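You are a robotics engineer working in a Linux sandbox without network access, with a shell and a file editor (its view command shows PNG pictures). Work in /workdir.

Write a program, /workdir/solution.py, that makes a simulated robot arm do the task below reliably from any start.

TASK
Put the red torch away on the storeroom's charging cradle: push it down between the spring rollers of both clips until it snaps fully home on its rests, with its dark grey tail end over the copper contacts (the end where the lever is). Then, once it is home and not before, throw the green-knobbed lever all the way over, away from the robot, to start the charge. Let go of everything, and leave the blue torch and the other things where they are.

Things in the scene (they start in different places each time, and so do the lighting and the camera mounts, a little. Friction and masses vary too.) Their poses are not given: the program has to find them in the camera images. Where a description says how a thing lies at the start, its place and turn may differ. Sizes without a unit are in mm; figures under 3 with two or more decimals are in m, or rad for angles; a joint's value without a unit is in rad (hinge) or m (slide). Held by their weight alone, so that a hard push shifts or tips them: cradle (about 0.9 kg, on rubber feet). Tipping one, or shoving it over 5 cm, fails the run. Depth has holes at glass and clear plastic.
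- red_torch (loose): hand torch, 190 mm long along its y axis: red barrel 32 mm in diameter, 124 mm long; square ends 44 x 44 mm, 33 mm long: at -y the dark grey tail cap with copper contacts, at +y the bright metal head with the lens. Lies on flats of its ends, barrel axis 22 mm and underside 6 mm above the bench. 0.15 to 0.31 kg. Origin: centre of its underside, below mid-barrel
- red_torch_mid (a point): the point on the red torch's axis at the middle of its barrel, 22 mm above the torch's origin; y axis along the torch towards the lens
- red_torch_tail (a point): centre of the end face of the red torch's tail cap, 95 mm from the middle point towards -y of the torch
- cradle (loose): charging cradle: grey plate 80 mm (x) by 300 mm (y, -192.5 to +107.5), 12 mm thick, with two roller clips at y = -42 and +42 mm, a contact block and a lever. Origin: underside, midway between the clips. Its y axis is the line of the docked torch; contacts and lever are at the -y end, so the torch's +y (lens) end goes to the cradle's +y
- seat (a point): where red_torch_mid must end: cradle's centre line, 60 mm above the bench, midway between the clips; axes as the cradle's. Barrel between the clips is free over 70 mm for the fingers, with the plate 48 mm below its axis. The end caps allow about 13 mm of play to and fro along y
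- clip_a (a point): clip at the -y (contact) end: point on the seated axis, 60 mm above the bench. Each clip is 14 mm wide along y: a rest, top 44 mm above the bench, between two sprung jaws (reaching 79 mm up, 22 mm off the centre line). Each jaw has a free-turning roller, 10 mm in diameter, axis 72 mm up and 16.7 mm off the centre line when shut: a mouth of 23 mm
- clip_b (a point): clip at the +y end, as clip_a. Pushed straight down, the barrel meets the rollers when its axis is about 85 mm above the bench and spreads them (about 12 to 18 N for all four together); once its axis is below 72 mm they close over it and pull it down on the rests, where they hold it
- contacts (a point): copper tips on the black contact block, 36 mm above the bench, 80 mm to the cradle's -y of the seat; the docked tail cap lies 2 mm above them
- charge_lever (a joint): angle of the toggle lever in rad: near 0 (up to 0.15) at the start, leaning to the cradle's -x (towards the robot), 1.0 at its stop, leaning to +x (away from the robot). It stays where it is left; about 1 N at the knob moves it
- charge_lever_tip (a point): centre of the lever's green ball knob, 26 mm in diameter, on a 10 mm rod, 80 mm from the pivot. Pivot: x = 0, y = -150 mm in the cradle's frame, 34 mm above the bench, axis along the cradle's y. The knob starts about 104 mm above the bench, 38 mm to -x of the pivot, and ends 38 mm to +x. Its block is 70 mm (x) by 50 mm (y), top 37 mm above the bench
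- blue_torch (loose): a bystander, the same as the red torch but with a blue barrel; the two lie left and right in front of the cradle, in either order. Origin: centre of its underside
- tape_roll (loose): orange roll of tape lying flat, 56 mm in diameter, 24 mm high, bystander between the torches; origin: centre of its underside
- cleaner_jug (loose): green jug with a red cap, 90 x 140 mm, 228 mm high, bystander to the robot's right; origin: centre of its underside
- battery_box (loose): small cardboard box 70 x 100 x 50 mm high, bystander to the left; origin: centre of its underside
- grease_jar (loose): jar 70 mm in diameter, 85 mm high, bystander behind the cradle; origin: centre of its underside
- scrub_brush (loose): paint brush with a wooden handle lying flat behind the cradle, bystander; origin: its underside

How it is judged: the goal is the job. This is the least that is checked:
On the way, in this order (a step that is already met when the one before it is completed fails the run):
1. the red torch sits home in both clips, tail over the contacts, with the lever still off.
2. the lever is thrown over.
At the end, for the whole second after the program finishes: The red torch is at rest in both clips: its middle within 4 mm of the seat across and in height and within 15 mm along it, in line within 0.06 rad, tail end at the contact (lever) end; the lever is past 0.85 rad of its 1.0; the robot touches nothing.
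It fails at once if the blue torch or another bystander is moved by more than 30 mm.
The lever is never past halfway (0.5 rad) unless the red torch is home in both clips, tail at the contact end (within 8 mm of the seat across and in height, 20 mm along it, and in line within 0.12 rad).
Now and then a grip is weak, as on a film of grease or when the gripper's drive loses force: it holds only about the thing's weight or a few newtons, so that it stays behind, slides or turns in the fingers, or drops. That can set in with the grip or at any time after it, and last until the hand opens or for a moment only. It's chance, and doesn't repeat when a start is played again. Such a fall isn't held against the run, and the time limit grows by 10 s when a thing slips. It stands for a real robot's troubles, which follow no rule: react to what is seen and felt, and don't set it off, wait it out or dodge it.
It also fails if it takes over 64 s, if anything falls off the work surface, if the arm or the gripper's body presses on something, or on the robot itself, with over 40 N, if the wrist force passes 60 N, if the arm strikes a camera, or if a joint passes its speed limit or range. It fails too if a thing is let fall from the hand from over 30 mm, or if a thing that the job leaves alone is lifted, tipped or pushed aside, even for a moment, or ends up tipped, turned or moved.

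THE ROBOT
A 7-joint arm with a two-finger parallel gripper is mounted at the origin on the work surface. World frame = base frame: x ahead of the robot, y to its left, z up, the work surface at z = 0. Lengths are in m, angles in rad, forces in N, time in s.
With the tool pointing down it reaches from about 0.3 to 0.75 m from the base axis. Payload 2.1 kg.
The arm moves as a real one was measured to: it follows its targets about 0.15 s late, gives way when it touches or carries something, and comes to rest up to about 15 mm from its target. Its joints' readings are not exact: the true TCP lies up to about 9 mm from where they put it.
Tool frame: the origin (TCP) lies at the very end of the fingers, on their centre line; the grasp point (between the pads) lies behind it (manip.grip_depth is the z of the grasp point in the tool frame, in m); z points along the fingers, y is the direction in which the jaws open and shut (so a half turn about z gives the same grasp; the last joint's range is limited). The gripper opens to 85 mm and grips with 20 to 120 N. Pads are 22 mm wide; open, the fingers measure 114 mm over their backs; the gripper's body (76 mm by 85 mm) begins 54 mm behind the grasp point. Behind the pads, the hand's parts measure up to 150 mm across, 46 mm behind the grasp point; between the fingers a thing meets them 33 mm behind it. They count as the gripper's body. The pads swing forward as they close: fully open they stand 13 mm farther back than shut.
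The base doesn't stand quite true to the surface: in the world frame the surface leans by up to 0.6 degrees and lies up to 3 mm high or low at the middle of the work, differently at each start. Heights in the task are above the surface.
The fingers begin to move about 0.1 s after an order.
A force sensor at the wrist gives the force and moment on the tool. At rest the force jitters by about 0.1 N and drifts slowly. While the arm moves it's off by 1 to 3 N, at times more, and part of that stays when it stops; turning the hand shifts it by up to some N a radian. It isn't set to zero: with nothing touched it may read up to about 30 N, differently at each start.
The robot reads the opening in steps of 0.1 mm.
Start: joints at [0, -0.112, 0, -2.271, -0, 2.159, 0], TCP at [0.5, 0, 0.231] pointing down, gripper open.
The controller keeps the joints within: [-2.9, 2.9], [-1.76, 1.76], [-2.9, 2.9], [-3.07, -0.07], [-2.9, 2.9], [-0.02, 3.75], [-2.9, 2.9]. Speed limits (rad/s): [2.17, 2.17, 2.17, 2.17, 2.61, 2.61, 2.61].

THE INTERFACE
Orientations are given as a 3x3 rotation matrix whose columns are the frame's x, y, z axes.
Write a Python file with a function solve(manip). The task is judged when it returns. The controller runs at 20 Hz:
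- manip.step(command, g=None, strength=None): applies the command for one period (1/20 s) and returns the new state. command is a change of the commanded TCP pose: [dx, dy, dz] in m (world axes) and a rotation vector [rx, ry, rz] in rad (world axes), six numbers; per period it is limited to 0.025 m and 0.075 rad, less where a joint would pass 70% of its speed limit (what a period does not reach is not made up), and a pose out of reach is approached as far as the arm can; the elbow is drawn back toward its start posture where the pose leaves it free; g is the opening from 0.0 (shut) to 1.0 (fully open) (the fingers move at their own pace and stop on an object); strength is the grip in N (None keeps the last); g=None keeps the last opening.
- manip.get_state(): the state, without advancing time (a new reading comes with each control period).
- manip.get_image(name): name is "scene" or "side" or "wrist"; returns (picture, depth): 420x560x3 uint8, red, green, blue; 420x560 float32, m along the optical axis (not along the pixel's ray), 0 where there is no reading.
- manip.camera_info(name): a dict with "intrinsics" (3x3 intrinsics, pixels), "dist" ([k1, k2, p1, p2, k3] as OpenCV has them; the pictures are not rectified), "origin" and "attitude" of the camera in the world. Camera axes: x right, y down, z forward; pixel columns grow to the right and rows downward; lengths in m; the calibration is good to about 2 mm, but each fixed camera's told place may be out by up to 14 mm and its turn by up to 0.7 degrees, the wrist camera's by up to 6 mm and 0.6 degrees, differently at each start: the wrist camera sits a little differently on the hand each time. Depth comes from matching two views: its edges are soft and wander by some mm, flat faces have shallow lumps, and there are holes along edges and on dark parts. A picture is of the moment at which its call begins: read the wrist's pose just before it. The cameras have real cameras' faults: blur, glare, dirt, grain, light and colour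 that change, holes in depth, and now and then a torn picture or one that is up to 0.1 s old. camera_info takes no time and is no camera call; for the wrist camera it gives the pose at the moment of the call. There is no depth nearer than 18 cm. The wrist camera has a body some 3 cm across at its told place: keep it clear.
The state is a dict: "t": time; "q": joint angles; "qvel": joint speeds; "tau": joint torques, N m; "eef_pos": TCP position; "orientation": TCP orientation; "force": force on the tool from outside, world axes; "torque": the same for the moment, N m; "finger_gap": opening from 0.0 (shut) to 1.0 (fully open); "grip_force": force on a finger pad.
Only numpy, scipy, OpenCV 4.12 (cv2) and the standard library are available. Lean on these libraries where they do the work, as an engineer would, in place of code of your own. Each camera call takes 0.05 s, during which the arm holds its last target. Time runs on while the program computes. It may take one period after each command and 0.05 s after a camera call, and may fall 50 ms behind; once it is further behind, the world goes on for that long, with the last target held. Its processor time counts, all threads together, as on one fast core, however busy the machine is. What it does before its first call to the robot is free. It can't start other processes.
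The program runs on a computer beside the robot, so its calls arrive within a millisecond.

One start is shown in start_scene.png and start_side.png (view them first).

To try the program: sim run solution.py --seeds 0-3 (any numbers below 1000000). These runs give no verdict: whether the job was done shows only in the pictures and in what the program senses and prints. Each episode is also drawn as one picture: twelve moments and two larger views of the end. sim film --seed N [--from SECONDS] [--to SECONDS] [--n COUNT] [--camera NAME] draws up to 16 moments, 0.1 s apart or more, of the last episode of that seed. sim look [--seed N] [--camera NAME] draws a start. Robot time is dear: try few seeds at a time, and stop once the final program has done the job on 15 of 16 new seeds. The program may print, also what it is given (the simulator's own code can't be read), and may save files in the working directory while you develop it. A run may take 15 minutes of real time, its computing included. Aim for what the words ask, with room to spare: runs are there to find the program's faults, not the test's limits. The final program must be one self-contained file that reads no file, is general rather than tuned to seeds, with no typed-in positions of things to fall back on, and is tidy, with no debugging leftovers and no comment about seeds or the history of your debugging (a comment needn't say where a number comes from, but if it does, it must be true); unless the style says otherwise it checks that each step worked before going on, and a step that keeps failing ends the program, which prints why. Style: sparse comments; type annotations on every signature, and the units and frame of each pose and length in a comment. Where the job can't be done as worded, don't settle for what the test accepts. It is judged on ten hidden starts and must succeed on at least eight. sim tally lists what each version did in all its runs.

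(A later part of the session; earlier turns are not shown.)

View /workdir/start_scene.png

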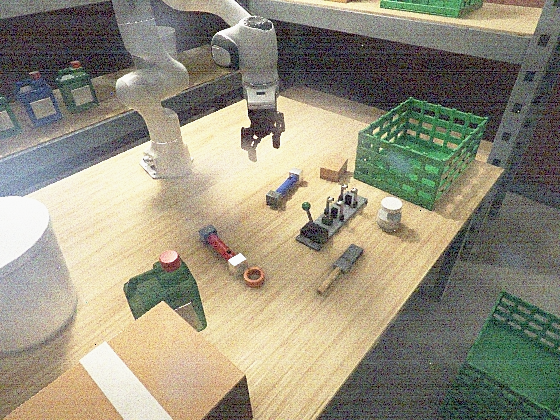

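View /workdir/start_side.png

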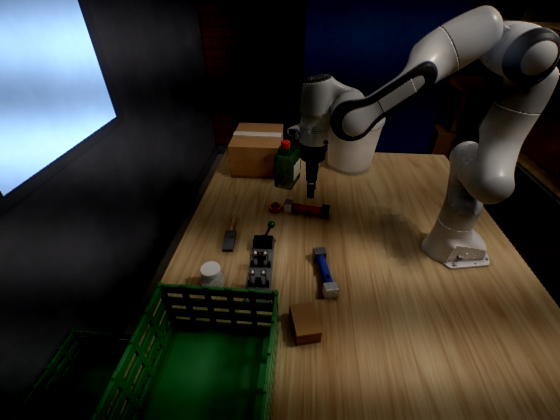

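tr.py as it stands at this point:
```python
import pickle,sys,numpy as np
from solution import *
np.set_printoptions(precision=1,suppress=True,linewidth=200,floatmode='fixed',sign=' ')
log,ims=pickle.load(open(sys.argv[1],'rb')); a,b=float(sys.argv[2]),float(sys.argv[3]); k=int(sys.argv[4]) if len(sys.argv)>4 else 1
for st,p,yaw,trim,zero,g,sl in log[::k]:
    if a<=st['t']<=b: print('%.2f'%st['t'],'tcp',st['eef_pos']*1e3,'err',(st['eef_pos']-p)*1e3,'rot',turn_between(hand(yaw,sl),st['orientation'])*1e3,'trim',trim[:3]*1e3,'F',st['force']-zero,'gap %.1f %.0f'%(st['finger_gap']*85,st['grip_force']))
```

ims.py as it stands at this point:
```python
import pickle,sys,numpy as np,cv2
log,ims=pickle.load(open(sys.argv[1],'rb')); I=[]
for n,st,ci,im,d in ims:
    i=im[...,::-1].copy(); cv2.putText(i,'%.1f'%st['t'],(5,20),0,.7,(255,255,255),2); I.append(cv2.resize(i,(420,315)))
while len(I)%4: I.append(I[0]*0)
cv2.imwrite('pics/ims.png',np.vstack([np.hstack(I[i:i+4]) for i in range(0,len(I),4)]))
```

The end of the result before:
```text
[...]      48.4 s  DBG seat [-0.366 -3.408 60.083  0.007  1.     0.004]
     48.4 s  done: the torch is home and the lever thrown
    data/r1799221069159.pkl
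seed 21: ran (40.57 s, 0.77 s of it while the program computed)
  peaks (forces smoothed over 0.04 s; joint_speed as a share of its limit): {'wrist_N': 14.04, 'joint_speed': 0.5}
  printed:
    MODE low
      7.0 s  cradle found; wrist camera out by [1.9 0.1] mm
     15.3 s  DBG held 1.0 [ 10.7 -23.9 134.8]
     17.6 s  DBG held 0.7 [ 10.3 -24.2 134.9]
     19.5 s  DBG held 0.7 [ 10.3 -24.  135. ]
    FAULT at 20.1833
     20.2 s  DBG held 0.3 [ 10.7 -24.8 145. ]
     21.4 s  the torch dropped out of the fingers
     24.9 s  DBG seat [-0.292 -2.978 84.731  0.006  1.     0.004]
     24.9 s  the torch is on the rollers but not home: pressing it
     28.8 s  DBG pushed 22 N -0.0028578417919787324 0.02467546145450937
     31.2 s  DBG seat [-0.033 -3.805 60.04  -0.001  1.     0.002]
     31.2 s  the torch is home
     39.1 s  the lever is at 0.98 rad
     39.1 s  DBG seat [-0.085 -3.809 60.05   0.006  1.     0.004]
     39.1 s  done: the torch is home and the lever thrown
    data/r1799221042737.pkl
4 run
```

```bash
cd /workdir; f=data/r1799221146646.pkl; python3 tr.py $f 30.6 32.6 | cut -c1-32,90-; echo;  python3 tr.py $f 42.2 43.9 | cut -c1-32,90-; python3 ims.py $f; python3 tr.py $f 5.5 16 12| cut -c1-85;  python3 tr.py $f 32 43 10| cut -c1-85; python3 -c "
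import cv2;i=cv2.imread('pics/ims.png');cv2.imwrite('pics/ims.png',cv2.resize(i[:315*6],None,fx=.75,fy=.75))"
```

View /workdir/pics/ims.png

```text
30.60 tcp [ 548.9   50.6   24.8]2  2.5] F [-0.0 -0.6  0.2] gap 44.0 0
30.65 tcp [ 548.9   50.6   22.4]2  2.5] F [ 0.2 -0.2  0.0] gap 44.0 0
30.70 tcp [ 548.9   50.6   20.4]2  2.4] F [-0.1  0.4  0.3] gap 44.0 0
30.75 tcp [ 548.9   50.6   18.6]2  2.4] F [-0.1  0.3  0.0] gap 44.0 0
30.80 tcp [ 549.0   50.7   17.3]2  2.3] F [-0.6  0.0  0.7] gap 44.0 0
30.85 tcp [ 549.1   50.6   16.3]2  2.2] F [-0.3  0.0  0.3] gap 44.0 0
30.90 tcp [ 549.4   50.7   15.9]2  2.1] F [-0.7 -0.6  0.5] gap 44.0 0
30.95 tcp [ 549.8   50.7   15.9]2  2.1] F [ 0.0 -0.4  0.1] gap 44.0 0
31.00 tcp [ 550.5   50.8   16.2]2  2.1] F [-0.5 -0.1  0.3] gap 44.0 0
31.05 tcp [ 551.2   50.8   16.6]2  2.1] F [-0.2 -0.2  0.7] gap 44.0 0
31.10 tcp [ 551.7   50.9   16.9]2  2.1] F [-0.1 -0.6  0.3] gap 38.2 1
31.15 tcp [ 552.9   50.9   17.7]2  2.1] F [-5.2 -0.8 11.6] gap 30.9 23
31.20 tcp [ 553.0   50.9   18.1]2  2.1] F [ 1.1  0.1 -1.0] gap 29.3 79
31.25 tcp [ 553.0   50.9   18.0]2  2.1] F [-1.2 -0.4  4.0] gap 29.3 80
31.30 tcp [ 552.9   51.0   18.0]2  2.1] F [-1.4 -0.5  3.5] gap 29.3 80
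31.35 tcp [ 553.0   50.9   18.0]2  2.1] F [-1.1 -0.5  2.6] gap 29.3 80
31.45 tcp [ 552.9   50.9   18.0]2  1.8] F [-1.0 -0.7  3.1] gap 29.3 80
31.50 tcp [ 552.9   50.9   18.0]2  1.7] F [-1.1  0.2  4.1] gap 29.8 60
31.55 tcp [ 552.9   51.0   17.9]-2.2  1.7] F [-0.2 -0.5 -0.8] gap 29.9 54
31.60 tcp [ 552.9   50.9   18.1]-2.2  1.7] F [-0.3 -0.3 -2.7] gap 30.1 53
31.65 tcp [ 552.9   50.9   19.5]-2.2  1.7] F [-0.2  0.3 -3.8] gap 30.1 53
31.70 tcp [ 553.3   51.0   23.4]-2.2  1.7] F [-1.3 -0.4 -4.7] gap 30.1 51
31.75 tcp [ 554.4   50.9   30.5]-2.2  1.7] F [-0.2 -0.2 -5.4] gap 30.1 49
31.80 tcp [ 556.1   51.0   41.1]-2.2  1.7] F [-1.0 -0.4 -3.5] gap 29.9 43
31.85 tcp [ 558.4   51.1   55.1]-2.2  1.7] F [-1.4  0.3 -0.4] gap 24.2 0
31.90 tcp [ 560.0   50.9   71.0].9 -2.2  1.8] F [ 0.6 -0.3  2.3] gap 16.1 0
31.95 tcp [ 560.0   50.7   85.3]-2.2  1.9] F [-0.7  0.9  4.2] gap 8.1 0
32.00 tcp [ 558.6   50.4   95.2]-2.2  1.9] F [ 0.1  0.8  4.4] gap 0.9 0
32.05 tcp [ 556.3   50.2   99.7]-2.2  1.9] F [-0.3 -0.3  3.2] gap 0.0 0
32.10 tcp [ 553.7   50.0   99.5]2  1.9] F [ 0.5  0.3  2.8] gap 0.0 0
32.15 tcp [ 550.7   49.7   96.0]2  1.9] F [ 0.1  0.2  1.4] gap 0.0 0
32.20 tcp [ 548.5   49.5   91.7]2  1.9] F [-0.3  0.1  0.5] gap 0.0 0
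32.25 tcp [ 547.6   49.5   88.1]2  1.9] F [-0.9  0.2 -1.1] gap 0.0 0
32.30 tcp [ 548.2   49.4   86.1]2  1.9] F [-1.0  0.4 -0.6] gap 0.0 0
32.35 tcp [ 549.4   49.5   86.3]2  1.9] F [-1.0  0.1 -0.7] gap 0.0 0
32.40 tcp [ 551.6   49.5   88.2]2  1.9] F [-0.5 -0.2  0.0] gap 0.0 0
32.45 tcp [ 553.9   49.6   90.9]2  1.9] F [-0.3  0.5 -0.3] gap 0.0 0
32.50 tcp [ 555.3   49.6   93.6]2  1.9] F [ 0.4 -0.1  0.9] gap 0.0 0
32.55 tcp [ 555.5   49.6   95.6]2  1.9] F [-0.3  0.2  0.3] gap 0.0 0
32.60 tcp [ 554.8   49.5   96.8]2  1.9] F [-0.1  0.0 -0.0] gap 0.0 0

42.20 tcp [ 552.8   52.7   33.4]0  2.6] F [ 0.1  0.2  1.4] gap 44.0 0
42.25 tcp [ 552.8   52.7   30.2]9  2.6] F [ 0.3 -0.3  1.4] gap 44.0 0
42.30 tcp [ 552.7   52.7   27.2]9  2.6] F [ 0.0 -0.2  0.4] gap 44.0 0
42.35 tcp [ 552.9   52.6   24.6]9  2.5] F [-0.4  0.1  0.2] gap 44.0 0
42.40 tcp [ 552.9   52.7   22.3]9  2.5] F [ 0.3  0.3  0.4] gap 44.0 0
42.45 tcp [ 552.9   52.7   20.2]9  2.5] F [ 0.3 -0.1  0.6] gap 44.0 0
42.50 tcp [ 552.9   52.7   18.5]9  2.4] F [ 0.3  0.4  0.9] gap 44.0 0
42.55 tcp [ 553.0   52.7   17.1]9  2.4] F [-0.3  0.2  0.6] gap 44.0 0
42.60 tcp [ 553.2   52.7   16.3]9  2.3] F [ 0.1  0.1  0.3] gap 44.0 0
42.65 tcp [ 553.4   52.8   15.8]9  2.2] F [ 0.0  0.2  0.3] gap 44.0 0
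42.70 tcp [ 553.9   52.8   15.9]9  2.2] F [-0.2  0.2  0.7] gap 44.0 0
42.75 tcp [ 554.6   53.0   16.2]9  2.2] F [-0.1  0.1  0.4] gap 44.0 0
42.80 tcp [ 555.3   53.1   16.7]9  2.2] F [ 0.1  0.3  0.3] gap 44.0 0
42.85 tcp [ 555.8   53.2   17.0]9  2.2] F [ 0.0  0.1  0.7] gap 38.2 0
42.90 tcp [ 557.0   53.3   17.7]9  2.2] F [-3.9  0.2 11.0] gap 30.9 22
42.95 tcp [ 557.1   53.3   18.2]9  2.2] F [ 1.6  1.0 -1.1] gap 29.2 79
43.00 tcp [ 557.1   53.3   18.1]9  2.2] F [-1.5  0.3  3.6] gap 29.2 80
43.05 tcp [ 557.0   53.3   18.1]9  2.2] F [-1.5  0.5  3.7] gap 29.2 80
43.10 tcp [ 557.0   53.3   18.1]9  2.2] F [-1.1  0.4  3.0] gap 29.2 80
43.20 tcp [ 556.8   53.2   17.7]9  1.9] F [ 1.0  0.5  1.2] gap 30.9 23
43.25 tcp [ 556.8   53.2   17.7]0  1.7] F [ 1.1  0.4  1.5] gap 30.9 22
43.30 tcp [ 556.8   53.3   17.7]0  1.5] F [ 1.1  0.4  0.9] gap 30.9 22
43.35 tcp [ 556.8   53.2   17.7]0  1.2] F [ 0.8  0.4  1.0] gap 30.9 22
43.40 tcp [ 556.8   53.2   17.7]1  1.2] F [ 1.2  0.5  1.0] gap 30.9 21
43.45 tcp [ 556.8   53.2   17.7]1  1.1] F [ 1.2  0.4  1.4] gap 30.9 21
43.50 tcp [ 556.8   53.2   17.6]1  1.0] F [ 0.9  0.4  1.6] gap 30.9 21
43.55 tcp [ 556.8   53.2   17.6]1  1.0] F [ 0.9  0.5  2.1] gap 30.9 21
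43.60 tcp [ 556.8   53.2   17.7]1  1.0] F [ 0.8  0.6  2.3] gap 30.9 21
43.65 tcp [ 556.8   53.2   17.6]1  1.0] F [ 1.1  0.7  2.1] gap 30.9 21
43.70 tcp [ 556.8   53.2   17.6]1  1.0] F [ 0.9  0.7  2.4] gap 30.9 21
43.75 tcp [ 556.8   53.2   17.6]1  1.0] F [ 0.7  0.7  2.3] gap 30.9 21
43.80 tcp [ 556.8   53.2   17.6]1  1.0] F [ 0.8  0.3  2.2] gap 30.9 21
43.85 tcp [ 556.8   53.2   17.6]1  1.0] F [ 0.9  0.8  2.3] gap 30.9 21
43.90 tcp [ 556.8   53.2   17.7]1  1.0] F [ 0.2  0.3  2.2] gap 30.9 22
5.90 tcp [ 615.2   83.6  199.5] err [ 0.6 -0.7 -0.5] rot [ 0.2  3.1  1.2] trim [-1.1 
6.50 tcp [ 615.8   80.9  205.8] err [ 2.0 -0.2 -1.8] rot [  4.9  -5.1 118.0] trim [-1
7.10 tcp [ 611.1   59.6  218.9] err [ 4.7  8.1 -3.0] rot [  2.0  -1.5 209.0] trim [-1
7.70 tcp [594.7 -10.7 233.2] err [ 8.4 19.4 -1.9] rot [ -5.3  -0.3 239.7] trim [-1.3 
8.30 tcp [ 562.3 -132.4  242.2] err [ 7.4 24.2 -0.4] rot [ -6.2   0.7 211.0] trim [-1
8.90 tcp [ 525.3 -257.8  246.7] err [  0.4  20.0   1.9] rot [ -6.2  -5.2 129.2] trim 
9.50 tcp [ 510.0 -322.8  245.9] err [-4.3 -2.5  0.9] rot [-2.9 -3.3 -0.3] trim [-0.6 
10.10 tcp [ 515.0 -319.2  245.0] err [ 0.7  1.1  0.0] rot [ 1.0 -2.1  5.1] trim [ 0.1
10.75 tcp [ 509.7 -319.1  235.8] err [ 5.7 -6.9 27.8] rot [ 4.6  7.0 -4.2] trim [-0.3
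11.35 tcp [ 480.4 -298.3   96.2] err [-5.1 -0.5 17.1] rot [  3.9  23.7   3.4] trim [-
11.95 tcp [ 486.7 -300.6   71.3] err [ 1.4 -2.9  1.2] rot [-6.0 -0.7  1.6] trim [ 2.0
12.55 tcp [ 486.3 -296.3   69.5] err [ 1.0  1.3  3.4] rot [ 1.8  0.2  3.2] trim [ 0.6
13.15 tcp [ 483.3 -295.2   40.4] err [-2.0  2.5 11.0] rot [ 4.6  2.8  1.6] trim [ 0.9
13.75 tcp [ 485.0 -296.1   15.8] err [-0.4  1.5  0.7] rot [ 1.6 -0.1  2.0] trim [ 2.0
14.40 tcp [ 487.3 -297.3   17.7] err [ 1.9  0.3 -1.6] rot [ 0.3 -4.5  1.7] trim [ 1.5
15.00 tcp [ 491.3 -292.8   62.6] err [  5.9  -7.9 -21.7] rot [ 2.5 -5.8 -0.3] trim [ 
15.60 tcp [ 491.1 -241.4  128.5] err [  5.8 -17.1 -11.2] rot [12.3 -0.5  3.6] trim [ 
32.45 tcp [ 553.9   49.6   90.9] err [ 3.2 -0.1 -5.2] rot [ 0.1 -4.7 -0.8] trim [ 0.7
32.95 tcp [ 551.5   49.1   95.6] err [ 0.7 -0.6 -0.5] rot [-0.6  0.5 -1.2] trim [ 0.7
33.45 tcp [ 557.2   49.4  117.0] err [  6.5  -0.3 -23.5] rot [-0.3 -8.9 -1.4] trim [ 
33.95 tcp [ 554.2   48.4  171.7] err [  4.1  -2.0 -36.6] rot [-2.2 -6.5 -2.3] trim [ 
34.45 tcp [ 545.0   55.5  306.4] err [  9.2  -9.7 -10.3] rot [  0.8 -17.0 -14.1] trim
34.95 tcp [ 527.4   72.7  324.2] err [ 1.3 -2.5 -0.8] rot [-3.1  4.6 -5.4] trim [-0.8
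35.50 tcp [ 532.4   73.7  318.5] err [-13.9   1.4  11.0] rot [ -1.6  -3.4 128.2] trim
36.00 tcp [ 581.1   68.2  271.7] err [-23.3   4.3  14.7] rot [  0.5  -9.1 250.6] trim
36.50 tcp [ 637.5   54.3  220.5] err [-20.6  -1.9  10.2] rot [ -0.2   3.9 177.7] trim
37.00 tcp [ 667.5   52.7  198.9] err [-2.5 -1.8 -1.1] rot [ 0.6 -0.0  2.5] trim [ 0.2
37.60 tcp [ 670.3   56.0  203.8] err [ 2.0  1.2 -5.5] rot [  -1.4   -6.1 -103.5] trim
38.10 tcp [ 658.5   60.3  226.8] err [23.2  0.1 -6.9] rot [  -6.7   -4.3 -232.5] trim
38.60 tcp [ 590.1   72.9  243.9] err [30.0  0.2 -0.6] rot [  -7.0   17.3 -190.2] trim
39.10 tcp [ 532.5   77.0  245.7] err [ 1.2 -0.5  0.7] rot [ -5.4   8.5 -17.3] trim [ 
39.65 tcp [ 531.4   77.2  242.4] err [-4.3  4.1 15.2] rot [-0.7  1.1  1.6] trim [-0.1
40.15 tcp [ 544.2   59.5  143.3] err [-10.0   5.0  30.5] rot [ 1.5  5.8  5.7] trim [-
40.65 tcp [ 553.9   55.0   66.6] err [-1.9  2.2 -3.7] rot [ 3.1  0.3  4.9] trim [ 0.6
41.15 tcp [ 556.2   53.7   70.4] err [ 0.4  0.9  0.1] rot [ 2.3 -1.6  2.7] trim [-1.2
41.65 tcp [ 554.4   52.6   68.3] err [-1.4 -0.2  9.3] rot [ 1.5  2.6  1.1] trim [-1.1
42.15 tcp [ 552.9   52.7   36.8] err [-3.0 -0.2 10.1] rot [ 2.2  5.5  0.9] trim [-0.6
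42.65 tcp [ 553.4   52.8   15.8] err [-2.4 -0.1  0.5] rot [ 2.5  1.4  1.0] trim [ 1.0
```

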